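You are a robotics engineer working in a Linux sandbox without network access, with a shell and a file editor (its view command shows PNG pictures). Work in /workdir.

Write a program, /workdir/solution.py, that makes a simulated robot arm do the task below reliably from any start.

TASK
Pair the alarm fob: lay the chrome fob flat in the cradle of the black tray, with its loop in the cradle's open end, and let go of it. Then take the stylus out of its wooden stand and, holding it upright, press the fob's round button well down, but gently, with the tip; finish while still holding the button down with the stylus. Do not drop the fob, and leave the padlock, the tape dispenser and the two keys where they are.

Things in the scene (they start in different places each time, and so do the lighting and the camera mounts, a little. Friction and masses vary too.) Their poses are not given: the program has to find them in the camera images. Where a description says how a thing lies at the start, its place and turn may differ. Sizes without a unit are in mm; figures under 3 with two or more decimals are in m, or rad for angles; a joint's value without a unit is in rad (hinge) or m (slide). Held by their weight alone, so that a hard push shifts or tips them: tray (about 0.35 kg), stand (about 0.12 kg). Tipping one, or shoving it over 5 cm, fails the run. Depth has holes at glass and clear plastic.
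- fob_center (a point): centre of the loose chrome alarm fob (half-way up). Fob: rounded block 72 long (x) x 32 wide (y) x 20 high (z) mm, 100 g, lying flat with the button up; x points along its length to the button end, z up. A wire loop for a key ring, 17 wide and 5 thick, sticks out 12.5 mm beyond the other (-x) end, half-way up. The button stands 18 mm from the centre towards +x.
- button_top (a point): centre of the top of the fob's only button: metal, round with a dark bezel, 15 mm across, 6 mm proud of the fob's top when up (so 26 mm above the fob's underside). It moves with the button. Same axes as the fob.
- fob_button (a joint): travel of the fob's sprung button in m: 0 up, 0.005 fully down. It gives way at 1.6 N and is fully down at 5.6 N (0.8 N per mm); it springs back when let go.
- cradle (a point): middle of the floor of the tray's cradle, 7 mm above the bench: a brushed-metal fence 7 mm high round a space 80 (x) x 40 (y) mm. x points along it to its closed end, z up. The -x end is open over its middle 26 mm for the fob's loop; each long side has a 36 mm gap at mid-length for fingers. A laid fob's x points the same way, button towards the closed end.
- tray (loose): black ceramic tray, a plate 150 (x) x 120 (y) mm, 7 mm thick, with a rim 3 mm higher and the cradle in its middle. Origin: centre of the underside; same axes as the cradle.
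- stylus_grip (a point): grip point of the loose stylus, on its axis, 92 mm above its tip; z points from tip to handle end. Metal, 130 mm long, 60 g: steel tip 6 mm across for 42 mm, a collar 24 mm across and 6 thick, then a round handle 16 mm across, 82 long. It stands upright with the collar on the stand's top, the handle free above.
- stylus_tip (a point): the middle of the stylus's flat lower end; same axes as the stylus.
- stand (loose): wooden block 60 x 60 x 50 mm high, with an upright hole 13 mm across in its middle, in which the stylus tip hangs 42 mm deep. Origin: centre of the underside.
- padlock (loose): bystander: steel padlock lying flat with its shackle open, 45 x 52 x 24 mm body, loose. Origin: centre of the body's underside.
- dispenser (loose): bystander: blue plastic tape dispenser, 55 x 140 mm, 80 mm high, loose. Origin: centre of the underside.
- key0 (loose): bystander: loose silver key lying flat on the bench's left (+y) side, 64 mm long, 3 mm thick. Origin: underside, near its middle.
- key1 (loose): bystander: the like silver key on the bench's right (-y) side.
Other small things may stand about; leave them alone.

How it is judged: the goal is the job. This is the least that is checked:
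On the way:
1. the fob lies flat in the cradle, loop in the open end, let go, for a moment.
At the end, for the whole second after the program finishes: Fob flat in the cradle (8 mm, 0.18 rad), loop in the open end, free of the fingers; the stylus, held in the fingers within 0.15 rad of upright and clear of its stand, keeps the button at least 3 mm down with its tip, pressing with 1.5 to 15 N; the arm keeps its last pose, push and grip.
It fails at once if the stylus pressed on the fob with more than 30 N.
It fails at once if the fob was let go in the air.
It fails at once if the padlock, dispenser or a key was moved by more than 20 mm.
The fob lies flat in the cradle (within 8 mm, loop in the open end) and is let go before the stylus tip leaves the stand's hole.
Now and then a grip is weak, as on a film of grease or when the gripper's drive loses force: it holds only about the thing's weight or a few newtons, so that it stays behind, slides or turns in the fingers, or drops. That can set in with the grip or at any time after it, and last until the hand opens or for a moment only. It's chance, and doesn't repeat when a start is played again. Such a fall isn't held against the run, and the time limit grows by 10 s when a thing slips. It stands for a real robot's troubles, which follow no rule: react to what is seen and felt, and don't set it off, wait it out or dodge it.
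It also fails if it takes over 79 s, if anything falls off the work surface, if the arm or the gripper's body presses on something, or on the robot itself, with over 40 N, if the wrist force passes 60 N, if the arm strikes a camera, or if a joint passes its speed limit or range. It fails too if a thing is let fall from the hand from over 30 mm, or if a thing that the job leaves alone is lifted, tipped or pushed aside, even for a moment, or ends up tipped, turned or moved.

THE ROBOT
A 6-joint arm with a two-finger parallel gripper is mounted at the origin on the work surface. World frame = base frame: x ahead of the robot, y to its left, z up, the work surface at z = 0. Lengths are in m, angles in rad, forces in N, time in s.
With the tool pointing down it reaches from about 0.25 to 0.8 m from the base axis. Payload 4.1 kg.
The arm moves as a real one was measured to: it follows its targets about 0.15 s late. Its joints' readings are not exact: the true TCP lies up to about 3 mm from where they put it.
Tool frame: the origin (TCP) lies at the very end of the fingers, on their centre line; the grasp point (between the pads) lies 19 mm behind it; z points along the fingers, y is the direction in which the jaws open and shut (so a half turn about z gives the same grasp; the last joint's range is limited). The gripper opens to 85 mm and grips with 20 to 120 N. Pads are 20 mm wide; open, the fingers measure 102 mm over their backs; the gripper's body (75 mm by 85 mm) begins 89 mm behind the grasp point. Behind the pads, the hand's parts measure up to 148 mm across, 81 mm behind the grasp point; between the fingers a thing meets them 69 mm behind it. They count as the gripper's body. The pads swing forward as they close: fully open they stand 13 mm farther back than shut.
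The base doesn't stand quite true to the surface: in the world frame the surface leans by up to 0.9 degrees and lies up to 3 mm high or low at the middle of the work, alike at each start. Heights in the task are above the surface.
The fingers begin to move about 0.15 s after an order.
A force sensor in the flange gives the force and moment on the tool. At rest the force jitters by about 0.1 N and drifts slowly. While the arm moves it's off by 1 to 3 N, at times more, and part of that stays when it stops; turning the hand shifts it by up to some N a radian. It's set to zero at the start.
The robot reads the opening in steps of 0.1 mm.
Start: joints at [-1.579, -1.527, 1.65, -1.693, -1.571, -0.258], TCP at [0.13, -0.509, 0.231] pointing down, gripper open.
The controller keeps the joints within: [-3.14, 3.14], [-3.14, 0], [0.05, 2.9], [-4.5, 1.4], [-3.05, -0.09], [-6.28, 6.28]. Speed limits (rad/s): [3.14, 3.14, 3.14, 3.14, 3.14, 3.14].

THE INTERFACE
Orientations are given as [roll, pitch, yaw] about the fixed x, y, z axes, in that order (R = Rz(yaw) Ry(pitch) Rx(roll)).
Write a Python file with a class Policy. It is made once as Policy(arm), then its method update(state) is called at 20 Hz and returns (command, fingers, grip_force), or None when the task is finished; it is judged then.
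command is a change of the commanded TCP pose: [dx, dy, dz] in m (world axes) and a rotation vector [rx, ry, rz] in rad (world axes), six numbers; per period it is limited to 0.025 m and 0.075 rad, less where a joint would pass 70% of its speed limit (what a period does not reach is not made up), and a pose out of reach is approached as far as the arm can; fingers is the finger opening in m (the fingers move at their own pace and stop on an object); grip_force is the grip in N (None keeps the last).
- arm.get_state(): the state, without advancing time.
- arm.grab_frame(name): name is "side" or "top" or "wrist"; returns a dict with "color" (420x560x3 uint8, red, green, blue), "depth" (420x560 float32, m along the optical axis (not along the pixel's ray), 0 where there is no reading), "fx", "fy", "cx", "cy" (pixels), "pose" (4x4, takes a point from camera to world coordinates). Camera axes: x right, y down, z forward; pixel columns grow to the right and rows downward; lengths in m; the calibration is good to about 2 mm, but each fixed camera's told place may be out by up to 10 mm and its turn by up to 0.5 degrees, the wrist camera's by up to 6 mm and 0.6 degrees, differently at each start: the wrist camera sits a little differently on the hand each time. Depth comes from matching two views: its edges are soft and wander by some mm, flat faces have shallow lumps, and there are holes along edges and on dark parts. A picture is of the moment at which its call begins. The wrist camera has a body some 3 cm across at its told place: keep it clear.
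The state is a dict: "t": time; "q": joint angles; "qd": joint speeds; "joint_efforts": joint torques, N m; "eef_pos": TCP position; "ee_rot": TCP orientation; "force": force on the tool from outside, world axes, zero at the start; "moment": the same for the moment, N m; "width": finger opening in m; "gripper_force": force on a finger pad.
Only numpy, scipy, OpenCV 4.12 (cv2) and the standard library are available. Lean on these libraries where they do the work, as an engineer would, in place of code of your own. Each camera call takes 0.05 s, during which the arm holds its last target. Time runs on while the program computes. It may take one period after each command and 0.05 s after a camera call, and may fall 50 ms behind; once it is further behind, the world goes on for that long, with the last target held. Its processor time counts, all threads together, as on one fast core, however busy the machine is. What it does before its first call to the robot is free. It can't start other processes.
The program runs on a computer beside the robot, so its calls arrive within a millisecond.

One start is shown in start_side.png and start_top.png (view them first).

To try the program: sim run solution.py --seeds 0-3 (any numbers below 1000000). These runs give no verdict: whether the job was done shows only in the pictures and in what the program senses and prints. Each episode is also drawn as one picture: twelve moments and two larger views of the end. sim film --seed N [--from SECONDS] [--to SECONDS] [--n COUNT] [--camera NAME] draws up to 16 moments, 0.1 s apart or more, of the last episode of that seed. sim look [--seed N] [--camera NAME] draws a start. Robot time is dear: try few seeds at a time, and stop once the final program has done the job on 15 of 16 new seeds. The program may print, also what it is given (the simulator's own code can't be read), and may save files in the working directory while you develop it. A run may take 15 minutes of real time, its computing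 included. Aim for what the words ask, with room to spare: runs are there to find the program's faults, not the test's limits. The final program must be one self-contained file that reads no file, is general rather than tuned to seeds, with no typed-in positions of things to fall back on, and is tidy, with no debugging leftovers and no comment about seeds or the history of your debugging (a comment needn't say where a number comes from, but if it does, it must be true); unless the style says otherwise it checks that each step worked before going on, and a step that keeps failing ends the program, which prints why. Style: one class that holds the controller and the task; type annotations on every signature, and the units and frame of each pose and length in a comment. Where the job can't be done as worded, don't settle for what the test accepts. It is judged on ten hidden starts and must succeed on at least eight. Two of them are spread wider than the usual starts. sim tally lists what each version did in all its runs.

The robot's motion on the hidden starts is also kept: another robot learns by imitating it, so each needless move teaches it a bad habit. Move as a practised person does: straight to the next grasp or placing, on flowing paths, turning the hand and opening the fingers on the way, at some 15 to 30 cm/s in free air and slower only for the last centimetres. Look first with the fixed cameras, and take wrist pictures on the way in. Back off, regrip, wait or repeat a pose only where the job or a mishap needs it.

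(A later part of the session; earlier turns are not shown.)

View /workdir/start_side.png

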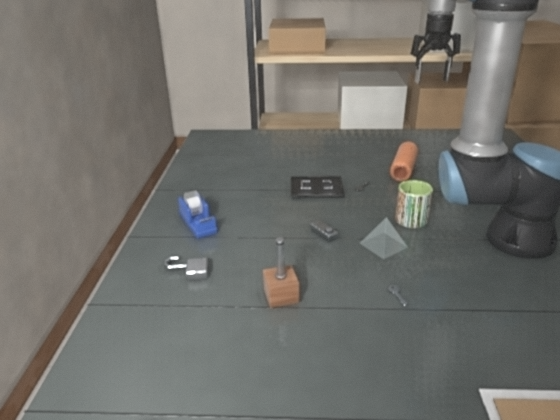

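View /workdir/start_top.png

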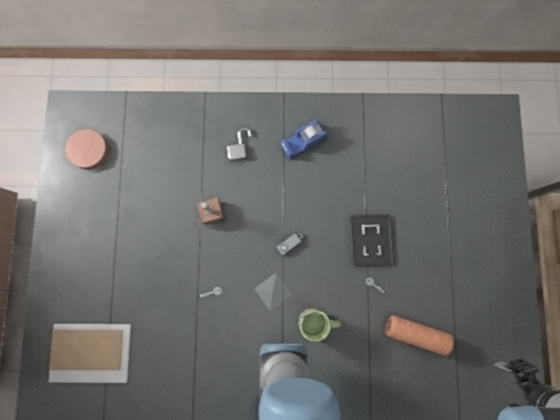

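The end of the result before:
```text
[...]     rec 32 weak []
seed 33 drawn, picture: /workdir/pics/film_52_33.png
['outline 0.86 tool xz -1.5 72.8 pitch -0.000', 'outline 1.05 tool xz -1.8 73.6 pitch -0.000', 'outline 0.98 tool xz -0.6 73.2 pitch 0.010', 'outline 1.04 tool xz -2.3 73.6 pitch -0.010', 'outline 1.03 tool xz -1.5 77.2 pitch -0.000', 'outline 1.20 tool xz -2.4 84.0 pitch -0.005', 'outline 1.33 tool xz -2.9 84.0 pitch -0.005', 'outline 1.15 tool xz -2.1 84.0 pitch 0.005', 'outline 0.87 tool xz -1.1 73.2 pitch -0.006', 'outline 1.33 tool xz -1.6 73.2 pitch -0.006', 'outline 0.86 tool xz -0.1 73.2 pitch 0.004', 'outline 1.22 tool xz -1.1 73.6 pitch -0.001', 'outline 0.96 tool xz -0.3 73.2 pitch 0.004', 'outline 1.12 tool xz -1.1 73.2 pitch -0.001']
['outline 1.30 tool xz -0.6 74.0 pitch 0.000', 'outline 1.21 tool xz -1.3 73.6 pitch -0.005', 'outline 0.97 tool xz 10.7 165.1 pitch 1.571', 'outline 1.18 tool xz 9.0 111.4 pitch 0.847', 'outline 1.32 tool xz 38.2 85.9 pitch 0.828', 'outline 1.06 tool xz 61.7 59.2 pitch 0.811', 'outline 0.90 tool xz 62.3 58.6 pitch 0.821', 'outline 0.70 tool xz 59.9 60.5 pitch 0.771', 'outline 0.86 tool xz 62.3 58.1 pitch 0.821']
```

```bash
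cd /workdir; python3 -m pyflakes solution.py 2>&1 | head; sed -n 95,335p solution.py; python3 - <<'E'
import ast
t=ast.parse(open('/workdir/solution.py').read())
for n in ast.walk(t):
    if isinstance(n,ast.FunctionDef) and (n.returns is None or any(a.annotation is None and a.arg!='self' for a in n.args.args+n.args.kwonlyargs)): print('unannotated',n.name)
print([n.name for n in ast.walk(t) if isinstance(n,ast.ClassDef)], sum(isinstance(n,ast.Lambda) for n in ast.walk(t)))
E
```

```bash
cd /workdir; sim run solution.py --seeds 1000-1015 | tee final.log | grep -v 'printed:'; sim tally | tail -3
```

```text
        self.laid = False  # whether the fob has been let go in the cradle
        self.steps = self._task()

    # ------------------------------------------------------------------------ task

    def _task(self) -> Steps:
        """The whole job. A step that fails raises RuntimeError and is tried again."""
        self._survey()
        failures = {"fob": 0, "stylus": 0}
        while True:
            try:
                if not self.laid:
                    yield from self._pick_fob()
                    yield from self._lay_fob()
                yield from self._pick_stylus()
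                yield from self._press_button()
                print("Done: the fob is in its cradle and the stylus holds its button down.")
                return
            except RuntimeError as mishap:
                thing = "stylus" if self.laid else "fob"
                failures[thing] += 1
                if failures[thing] >= ATTEMPTS:
                    raise RuntimeError(f"{ATTEMPTS} tries with the {thing} failed; last, {mishap}")
                print(f"At {self.state['t']:.1f} s {mishap}; trying again.")
            yield from self._recover()

    def _pick_fob(self) -> Steps:
        def grasp_pose(near: Array) -> Array:
            """Fingers down across the fob, their ends above any part of the tray beside it."""
            x, y, z = self._local(self.tray, (self.fob @ self._pose(z=FOB_GRASP))[:3, 3])
            outside = max(abs(x) - 0.075, abs(y) - 0.060)  # m from the tray's edge
            lowest = FENCE_TOP if outside < 0.0 else RIM_TOP if outside < 0.04 else z
            yaw = self._yaw(near)
            yaw += (self._yaw(self.fob) - yaw + np.pi / 2) % np.pi - np.pi / 2
            return self._upright(self.fob @ self._pose(z=FOB_GRASP + max(0.0, lowest - z)), yaw) @ DOWN

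        def aim(view: View) -> Array:
            sightings.append(self._see_fob(view, self._on_bench(view, self.fob)))
            self.tray = self._on_bench(view, self.tray)
            return grasp_pose(goal)

        def confirm(view: View) -> Array:
            pose = aim(view)
            if not any(sightings):
                raise RuntimeError("the fob was not found lying button up")
            return pose

        sightings: list[bool] = []
        self.opening = FOB_OPENING
        goal = grasp_pose(self.target)
        yield from self._move(goal, rise=self._rise(), drop=0.07, looks=((-0.12, aim), (-0.045, confirm)))
        yield from self._grasp("fob", FOB_WIDTH, FOB_GRIP)
        self.held = self._in_jaws(self._tool_pose(self.state), self.fob)

    def _lay_fob(self) -> Steps:
        def poised() -> Array:
            return self.tray @ self._pose(z=CRADLE_FLOOR + 0.0015) @ np.linalg.inv(self.held)

        def aim(view: View) -> Array:
            self._see_held_fob(view)
            # The finger ends must fit the fence's gaps, or else stay above the fence.
            along, _, height = np.linalg.inv(self.held)[:3, 3]
            if abs(self.held[2, 0]) > 0.35 or height < 0.0 or (abs(along) > 0.007 and height < 0.008):
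                raise RuntimeError("the fob has shifted too far in the fingers")
            score, pose = self._find(view, "cradle", self._on_bench(view, self.tray), 0.024,
                                     (-0.08, 0.0, 0.08))
            if score > max(0.18, 0.8 * max(scores)):
                self.tray = pose
            scores.append(score)
            return poised()

        def confirm(view: View) -> Array:
            pose = aim(view)
            if max(scores) <= 0.18:
                raise RuntimeError("the cradle was not found")
            return pose

        scores = [0.0]
        yield from self._move(poised(), rise=0.02, drop=0.022, bend=0.02, hang=0.01, end_speed=FEEL_SPEED,
                              looks=((-0.10, aim), (-0.04, aim), (-0.012, confirm)))
        if not (yield from self._touch_down(0.025)):
            raise RuntimeError("the cradle's floor was not felt")
        self.fob = self._tool_pose(self.state) @ self.held
        yield from self._release(STYLUS_OPENING)
        self.laid = True

    def _pick_stylus(self) -> Steps:
        def grasp_pose() -> Array:
            return self._upright(self.stylus @ self._pose(z=STYLUS_GRASP), yaw) @ DOWN

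        def check_fob(view: View) -> Array:
            self.laid = self._see_fob(view, self.fob) and self._fob_in_cradle()
            if not self.laid:
                raise RuntimeError("the fob did not come to lie in the cradle")
            return grasp_pose()

        def aim(view: View) -> Array:
            sightings.append(self._see_standing_stylus(view))
            return grasp_pose()

        def confirm(view: View) -> Array:
            pose = aim(view)
            if not any(sightings):
                raise RuntimeError("the stylus was not found in its stand")
            return pose

        if self.stylus[2, 2] < 0.9:
            yield from self._pick_fallen_stylus()
            return
        sightings: list[bool] = []
        yaw = self._yaw(self.target)
        self.opening = STYLUS_OPENING
        looks = [(-0.13, aim), (-0.07, confirm)]
        if np.linalg.norm(self.target[:3, 3] - self.fob[:3, 3]) < 0.015:  # just let go of the fob
            looks.append((0.035, check_fob))
        yield from self._move(grasp_pose(), rise=self._rise(), drop=0.08, looks=looks)
        yield from self._grasp("stylus", HANDLE_WIDTH, STYLUS_GRIP)
        self.held = self._in_jaws(self._tool_pose(self.state), self._upright(self.stylus, yaw))

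    def _press_button(self) -> Steps:
        def poised() -> Array:
            tip = self.fob @ self._pose(x=BUTTON_X, z=BUTTON_TOP + 0.002)
            return self._upright(tip, yaw) @ np.linalg.inv(self.held)

        def check_lift(view: View) -> Array:
            self._see_held_stylus(view)
            if np.linalg.norm(self.held[:3, 3] - gripped[:3, 3]) > 0.005:
                raise RuntimeError("the stylus slid in the fingers as it was lifted")
            return poised()

        def watch(view: View) -> Array:
            self._see_held_stylus(view)
            return poised()

        def aim(view: View) -> Array:
            if self._see_fob(view, self.fob, 0.55, either_way=False) and not self._fob_in_cradle(0.012):
                self.laid = False
                raise RuntimeError("the fob has left the cradle")
            return watch(view)

        gripped = self.held.copy()
        looks = [(-0.12, aim), (-0.05, aim), (-0.012, watch)]
        if self.stylus[2, 2] > 0.9:
            yaw, rise = self._yaw(self.target), 0.07
            looks += [(0.03, check_lift), (0.065, check_lift)]
        else:  # the hand will slant: keep it on the robot's side of the stylus
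            yaw, rise = self._slant_yaw(self.fob), 0.10
        yield from self._move(poised(), rise=rise, drop=0.025, bend=0.025, hang=STYLUS_GRASP + 0.01,
                              end_speed=FEEL_SPEED, looks=looks)
        travel = yield from self._push()
        view = self._look("wrist")
        self._see_held_stylus(view)
        stylus = np.linalg.inv(self.fob) @ view["tool"] @ self.held  # fob frame
        if np.hypot(stylus[0, 3] - BUTTON_X, stylus[1, 3]) > 0.007 or travel < 0.0025:
            raise RuntimeError("the tip missed the button")
        if stylus[2, 2] < np.cos(0.12):
            raise RuntimeError("the stylus leans")

    # -------------------------------------------------------------------- recovery

    def _stop_sinking(self) -> None:
        """Brake a descent, or back off a contact, by aiming at least 8 mm above the hand."""
        self.target[2, 3] = max(self.target[2, 3], self.state["eef_pos"][2] + 0.008)

    def _recover(self) -> Steps:
        """Stop, put down whatever is still held, and find the thing that is needed next."""
        self._stop_sinking()
        yield from self._wait(0.4)
        if np.linalg.norm(self.state["eef_pos"] - self.commanded[:3, 3]) > 0.01:  # out of reach
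            self.commanded, self.target = self._tool_pose(self.state), self._tool_pose(self.state)
        try:
            self._check_grip()
            if self.holding == "fob":
                yield from self._put_fob_back()
            elif self.holding == "stylus":
                yield from self._put_stylus_back()
                if self.laid:
                    return
        except RuntimeError as mishap:
            if self.holding:
                raise
            print(f"At {self.state['t']:.1f} s {mishap}.")
            self._stop_sinking()
        self.opening = STYLUS_OPENING if self.laid else FOB_OPENING
        yield from self._wait(0.4)
        yield from self._hunt()

    def _hunt(self) -> Steps:
        """Look for the stylus once the fob is laid, else for the fob; back away if it is hidden."""
        here, yaw = self.target.copy(), self._yaw(self.target)
        inward = -here[:2, 3] / np.linalg.norm(here[:2, 3])  # world, towards the robot
        for height, back in ((0.0, 0.0), (0.20, 0.0), (0.25, 0.12)):  # m
            if height:
                spot = self._pose(*(here[:2, 3] + back * inward), max(height, here[2, 3]))
                yield from self._move(self._upright(spot, yaw) @ DOWN, rise=0.03, drop=0.0)
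                yield from self._wait(0.2)
            for camera in ("wrist", "top"):
                view = self._look(camera)
                if self._spot_stylus(view) if self.laid else self._spot_fob(view):
                    return
        raise RuntimeError("the stylus is lost" if self.laid else "the fob is lost or not button up")

    def _put_fob_back(self) -> Steps:
        """Set the held fob down where it was picked up, as level as the hand can make it."""
        self._see_held_fob(self._look("wrist"), strict=False)
        pitch = np.clip(np.arcsin(self.held[2, 0]) * np.sign(self.held[0, 0]), -0.5, 0.5)
        goal = self._upright(self.fob, self._yaw(self.target)) @ DOWN @ self._pitched(pitch)
        corners = np.array([[x, 0.0, z, 1.0] for x in (-0.045, 0.036) for z in (0.0, FOB_TOP)])
        lowest = min((goal @ self.held @ corners.T)[2].min(), goal[2, 3] - 0.01 * abs(pitch))
        goal[2, 3] += self.fob[2, 3] + 0.004 - lowest
        yield from self._move(goal, rise=0.02, drop=0.02, hang=0.04, end_speed=FEEL_SPEED)
        if not (yield from self._touch_down(0.04)):
            raise RuntimeError("the fob could not be set down")
        yield from self._release(FOB_OPENING)
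        lookout = self._upright(self._pose(z=0.08) @ self.target, self._yaw(self.target)) @ DOWN
        yield from self._move(lookout, rise=0.03, drop=0.0)

    def _put_stylus_back(self) -> Steps:
        """Hang the held stylus in its stand and let go of it."""
        def seated(lift: float) -> Array:
            """Tool pose that has the stylus `lift` m above its seat."""
            return self._upright(self.stylus @ self._pose(z=lift), yaw) @ np.linalg.inv(self.held)

        view = self._look("wrist")
        self._see_held_stylus(view)
        tip = (view["tool"] @ self.held)[:3, 3]
        yaw = self._yaw(self.target) if self.held[2, 2] < -0.9 else self._slant_yaw(self.stand)
        if self.stylus[2, 2] > 0.9 and np.linalg.norm(tip[:2] - self.stylus[:2, 3]) < 0.004:
            goal = self._pose(z=self.stylus[2, 3] - tip[2]) @ view["tool"]
            if tip[2] - self.stylus[2, 3] > 0.004:
                yield from self._move(goal, rise=0.0, drop=0.0)
        else:
            self.stylus = self.stand @ self._pose(z=TIP_IN_STAND)
            yield from self._move(seated(0.06), rise=0.03, drop=0.02, hang=self.target[2, 3] - tip[2])
            yield from self._wait(0.2)
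            view = self._look("wrist")
            self._see_held_stylus(view)
            score, stand = self._find(view, "empty stand", self._on_bench(view, self.stand), 0.02,
                                      (-0.1, 0.0, 0.1))
            if score > 0.4:
                self.stand, self.stylus = stand, stand @ self._pose(z=TIP_IN_STAND)
['Policy'] 0
```

```text
seed 1000: ran (17.07 s, 0.22 s of it while the program computed)
  peaks (forces smoothed over 0.04 s; joint_speed as a share of its limit): {'wrist_N': 9.67, 'joint_speed': 0.33}
    Done: the fob is in its cradle and the stylus holds its button down.
seed 1001: ran (17.41 s, 0.26 s of it while the program computed)
  peaks (forces smoothed over 0.04 s; joint_speed as a share of its limit): {'wrist_N': 9.7, 'joint_speed': 0.38}
    Done: the fob is in its cradle and the stylus holds its button down.
seed 1002: ran (16.32 s, 0.27 s of it while the program computed)
  peaks (forces smoothed over 0.04 s; joint_speed as a share of its limit): {'wrist_N': 9.74, 'joint_speed': 0.21}
    Done: the fob is in its cradle and the stylus holds its button down.
seed 1003: ran (15.37 s, 0.27 s of it while the program computed)
  peaks (forces smoothed over 0.04 s; joint_speed as a share of its limit): {'wrist_N': 10.85, 'joint_speed': 0.5}
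    Done: the fob is in its cradle and the stylus holds its button down.
seed 1004: ran (16.42 s, 0.23 s of it while the program computed)
  peaks (forces smoothed over 0.04 s; joint_speed as a share of its limit): {'wrist_N': 8.57, 'joint_speed': 0.26}
    Done: the fob is in its cradle and the stylus holds its button down.
seed 1005: ran (17.55 s, 0.25 s of it while the program computed)
  peaks (forces smoothed over 0.04 s; joint_speed as a share of its limit): {'wrist_N': 8.16, 'joint_speed': 0.36}
    Done: the fob is in its cradle and the stylus holds its button down.
seed 1006: ran (21.59 s, 0.59 s of it while the program computed)
  peaks (forces smoothed over 0.04 s; joint_speed as a share of its limit): {'wrist_N': 8.7, 'joint_speed': 0.4}
    At 4.0 s the fob slipped out of the fingers; trying again.
    Done: the fob is in its cradle and the stylus holds its button down.
seed 1007: ran (17.02 s, 0.27 s of it while the program computed)
  peaks (forces smoothed over 0.04 s; joint_speed as a share of its limit): {'wrist_N': 11.29, 'joint_speed': 0.25}
    Done: the fob is in its cradle and the stylus holds its button down.
seed 1008: ran (15.86 s, 0.21 s of it while the program computed)
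  peaks (forces smoothed over 0.04 s; joint_speed as a share of its limit): {'wrist_N': 7.75, 'joint_speed': 0.26}
    Done: the fob is in its cradle and the stylus holds its button down.
seed 1009: ran (17.07 s, 0.33 s of it while the program computed)
  peaks (forces smoothed over 0.04 s; joint_speed as a share of its limit): {'wrist_N': 9.26, 'joint_speed': 0.39}
    Done: the fob is in its cradle and the stylus holds its button down.
seed 1010: ran (16.96 s, 0.26 s of it while the program computed)
  peaks (forces smoothed over 0.04 s; joint_speed as a share of its limit): {'wrist_N': 9.41, 'joint_speed': 0.4}
    Done: the fob is in its cradle and the stylus holds its button down.
seed 1011: ran (15.77 s, 0.27 s of it while the program computed)
  peaks (forces smoothed over 0.04 s; joint_speed as a share of its limit): {'wrist_N': 12.26, 'joint_speed': 0.24}
    Done: the fob is in its cradle and the stylus holds its button down.
seed 1012: ran (17.35 s, 0.25 s of it while the program computed)
  peaks (forces smoothed over 0.04 s; joint_speed as a share of its limit): {'wrist_N': 11.15, 'joint_speed': 0.57}
    Done: the fob is in its cradle and the stylus holds its button down.
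seed 1013: ran (16.27 s, 0.28 s of it while the program computed)
  peaks (forces smoothed over 0.04 s; joint_speed as a share of its limit): {'wrist_N': 8.38, 'joint_speed': 0.34}
    Done: the fob is in its cradle and the stylus holds its button down.
seed 1014: ran (16.35 s, 0.3 s of it while the program computed)
  peaks (forces smoothed over 0.04 s; joint_speed as a share of its limit): {'wrist_N': 12.84, 'joint_speed': 0.41}
    Done: the fob is in its cradle and the stylus holds its button down.
seed 1015: ran (17.65 s, 0.25 s of it while the program computed)
  peaks (forces smoothed over 0.04 s; joint_speed as a share of its limit): {'wrist_N': 9.2, 'joint_speed': 0.43}
    Done: the fob is in its cradle and the stylus holds its button down.
seed 1000 drawn, picture: /workdir/pics/film_68_1000.png
seed 1001 drawn, picture: /workdir/pics/film_68_1001.png
seed 1002 drawn, picture: /workdir/pics/film_68_1002.png
seed 1003 drawn, picture: /workdir/pics/film_68_1003.png
seed 1004 drawn, picture: /workdir/pics/film_68_1004.png
seed 1005 drawn, picture: /workdir/pics/film_68_1005.png
seed 1006 drawn, picture: /workdir/pics/film_68_1006.png
seed 1007 drawn, picture: /workdir/pics/film_68_1007.png
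seed 1008 drawn, picture: /workdir/pics/film_68_1008.png
seed 1009 drawn, picture: /workdir/pics/film_68_1009.png
seed 1010 drawn, picture: /workdir/pics/film_68_1010.png
seed 1011 drawn, picture: /workdir/pics/film_68_1011.png
seed 1012 drawn, picture: /workdir/pics/film_68_1012.png
seed 1013 drawn, picture: /workdir/pics/film_68_1013.png
seed 1014 drawn, picture: /workdir/pics/film_68_1014.png
seed 1015 drawn, picture: /workdir/pics/film_68_1015.png
16 run
version 19, inj_K.py: 1 runs, on seeds 32; peak wrist force 28 N, highest fall 6 mm, largest shift of a thing to be left alone 0 mm
version 20, inj_C.py: 1 runs, on seeds 33; peak wrist force 13 N, highest fall 119 mm, largest shift of a thing to be left alone 0 mm
version 21, solution.py as it stands: 16 runs, on seeds 1000-1015; peak wrist force 13 N, highest fall 0 mm, largest shift of a thing to be left alone 0 mm
```

```bash
cd /workdir; python3 -c "
import cv2,numpy as np
ims=[cv2.resize(cv2.imread('pics/film_68_%d.png'%s)[830:1070,180:350],None,fx=2,fy=2,interpolation=cv2.INTER_CUBIC) for s in range(1000,1016)]
cv2.imwrite('pics/a.png',np.vstack([np.hstack((ims+[ims[0]*0]*2)[r*6:r*6+6]) for r in range(3)]))"; mkdir -p dev && mv inj* cap.py look.py dev.py p1.py t.py ov.py show.py off.py lib.py ed.py final.log d dev/; ls
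```

View /workdir/pics/a.png

View /workdir/pics/film_68_1006.png

```text
dev
pics
solution.py
start_side.png
start_top.png
```

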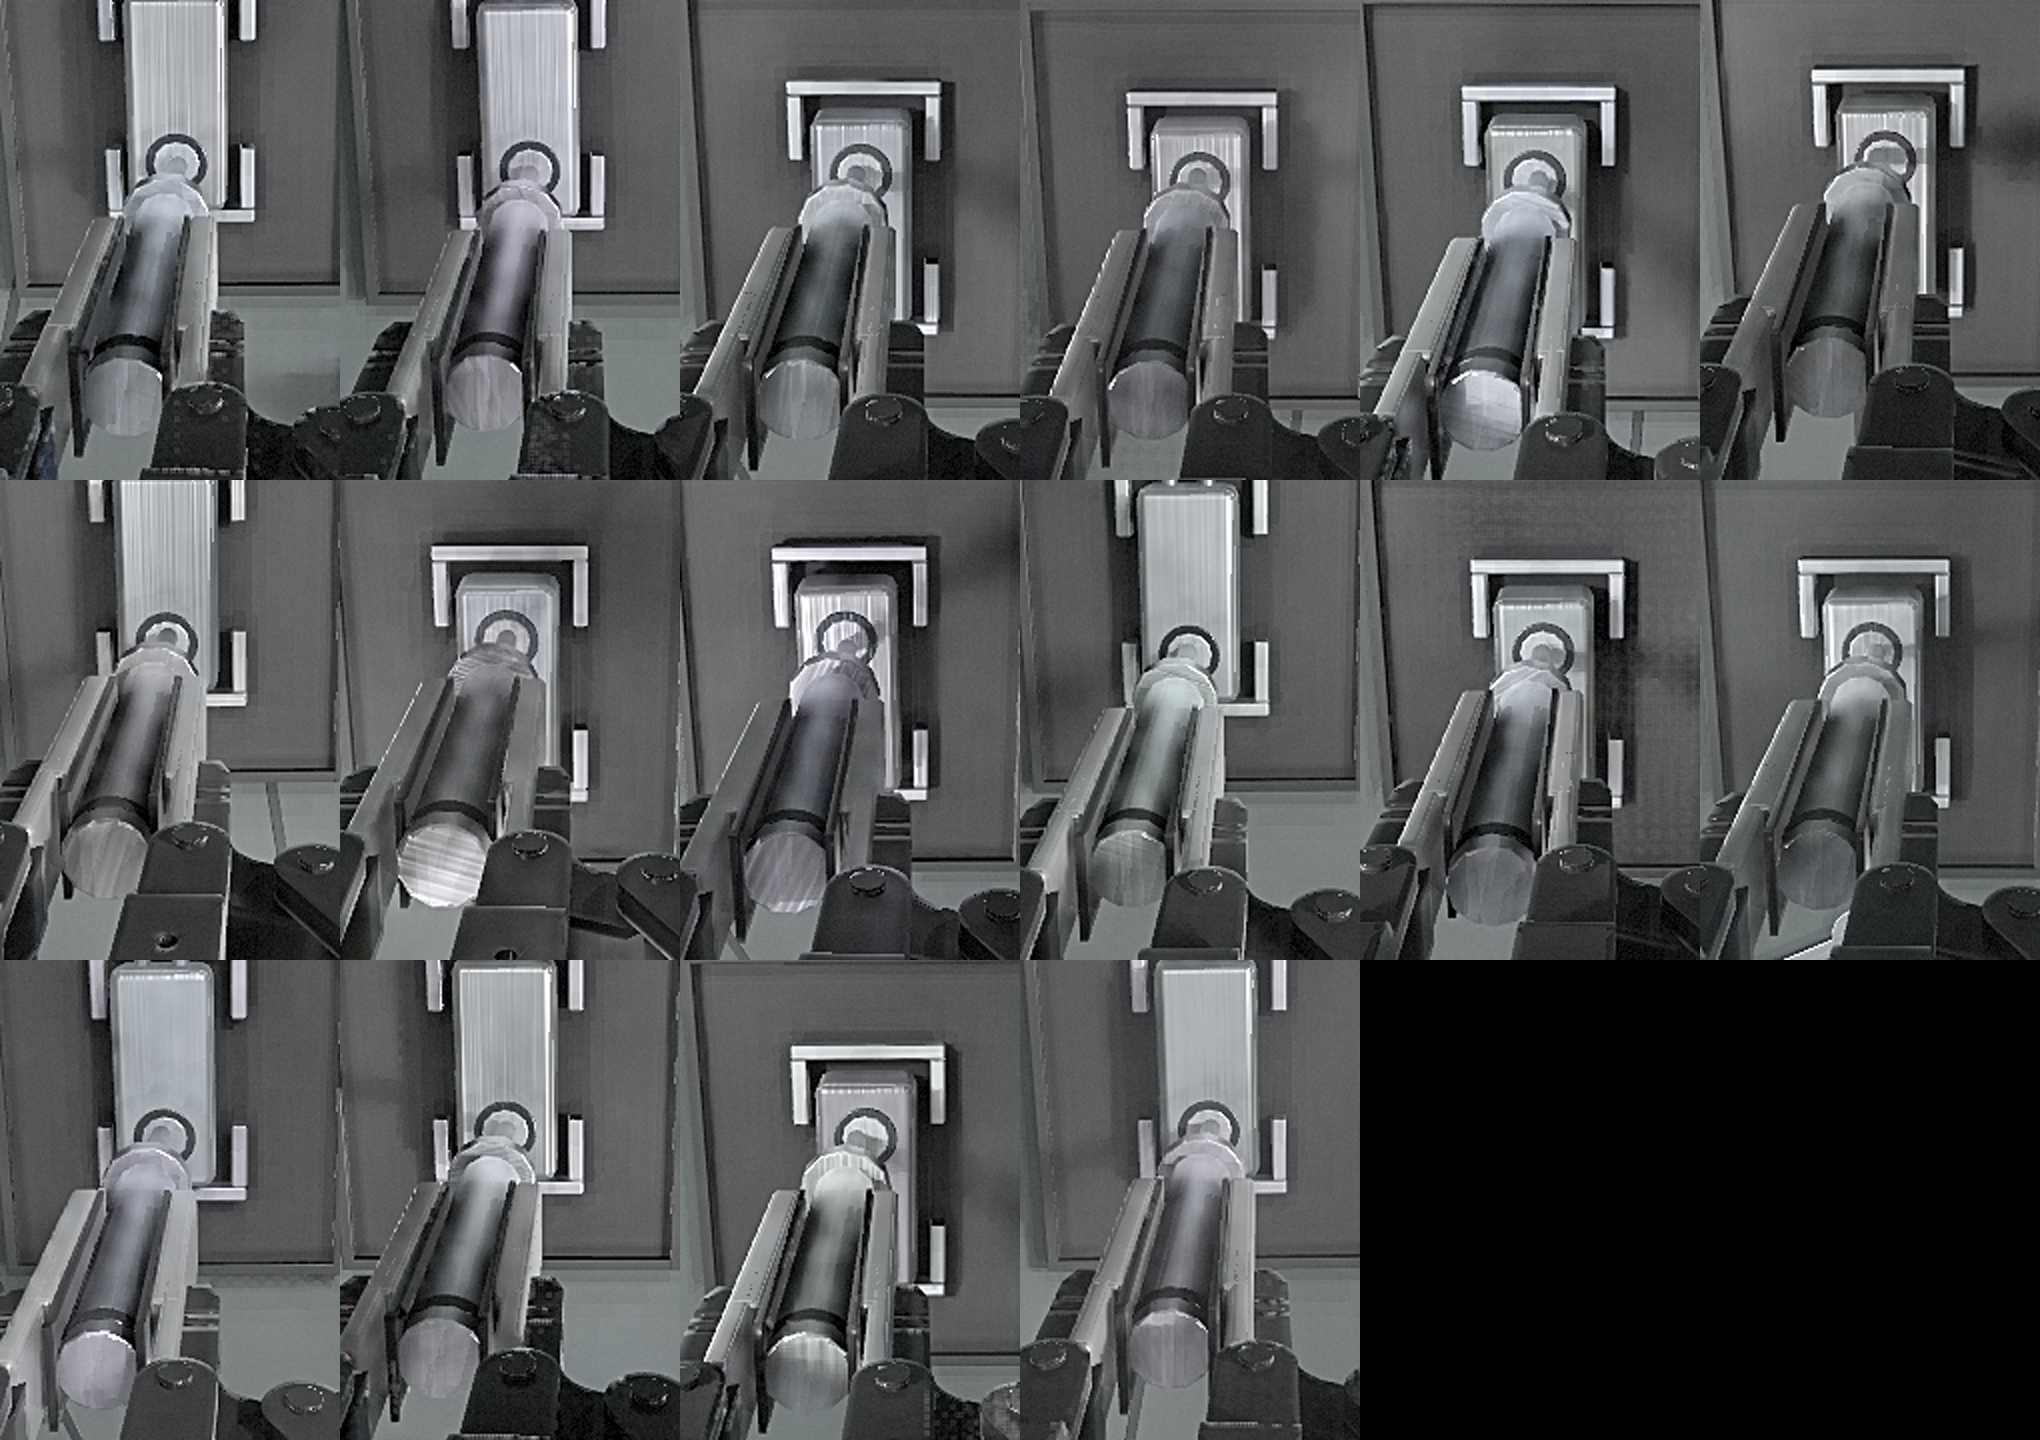

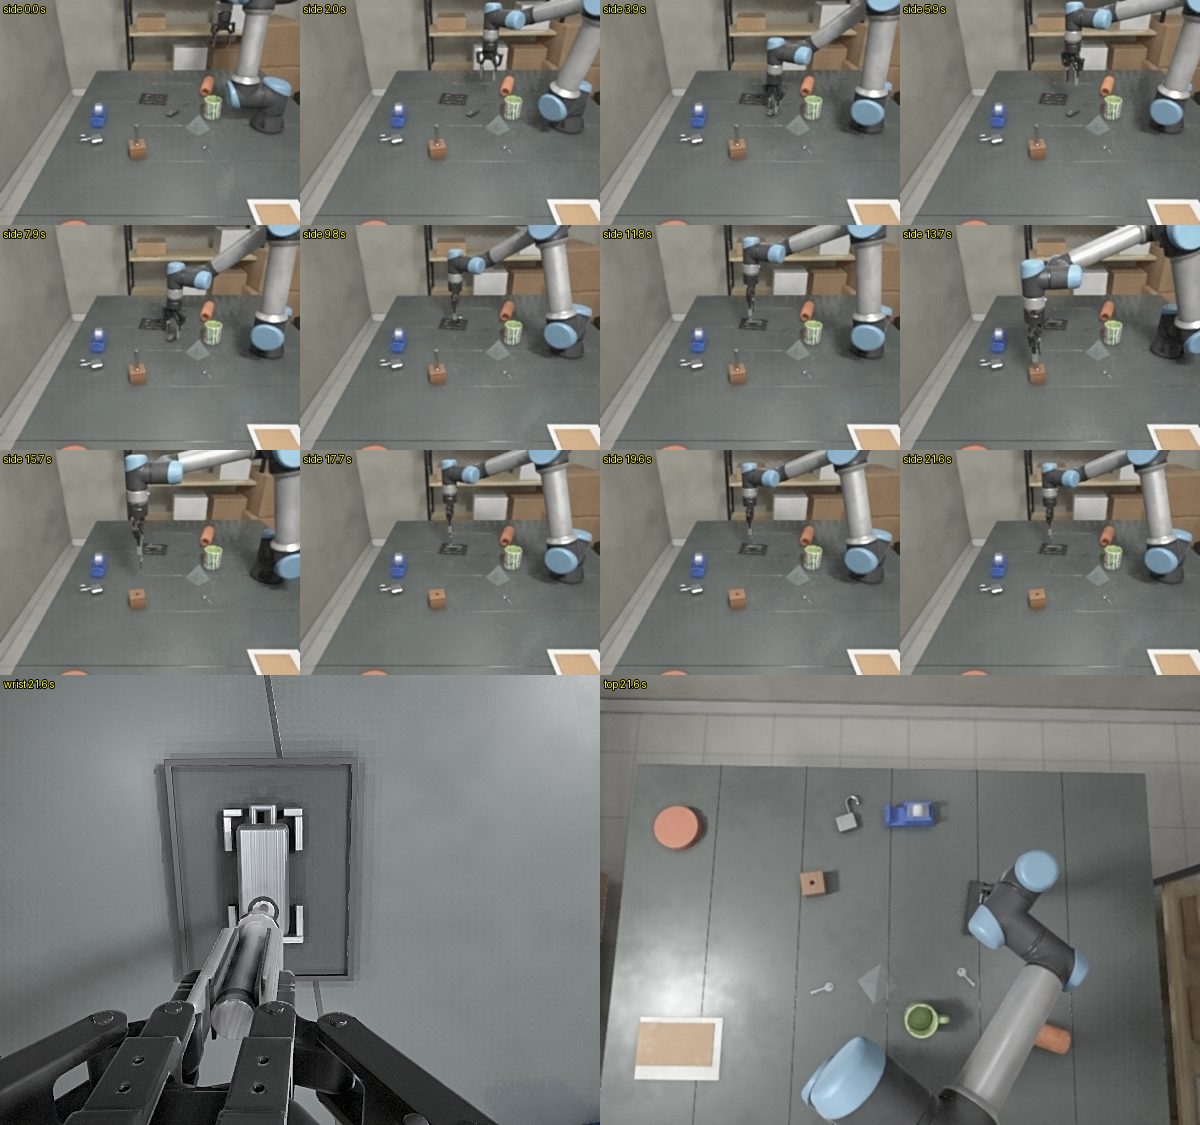

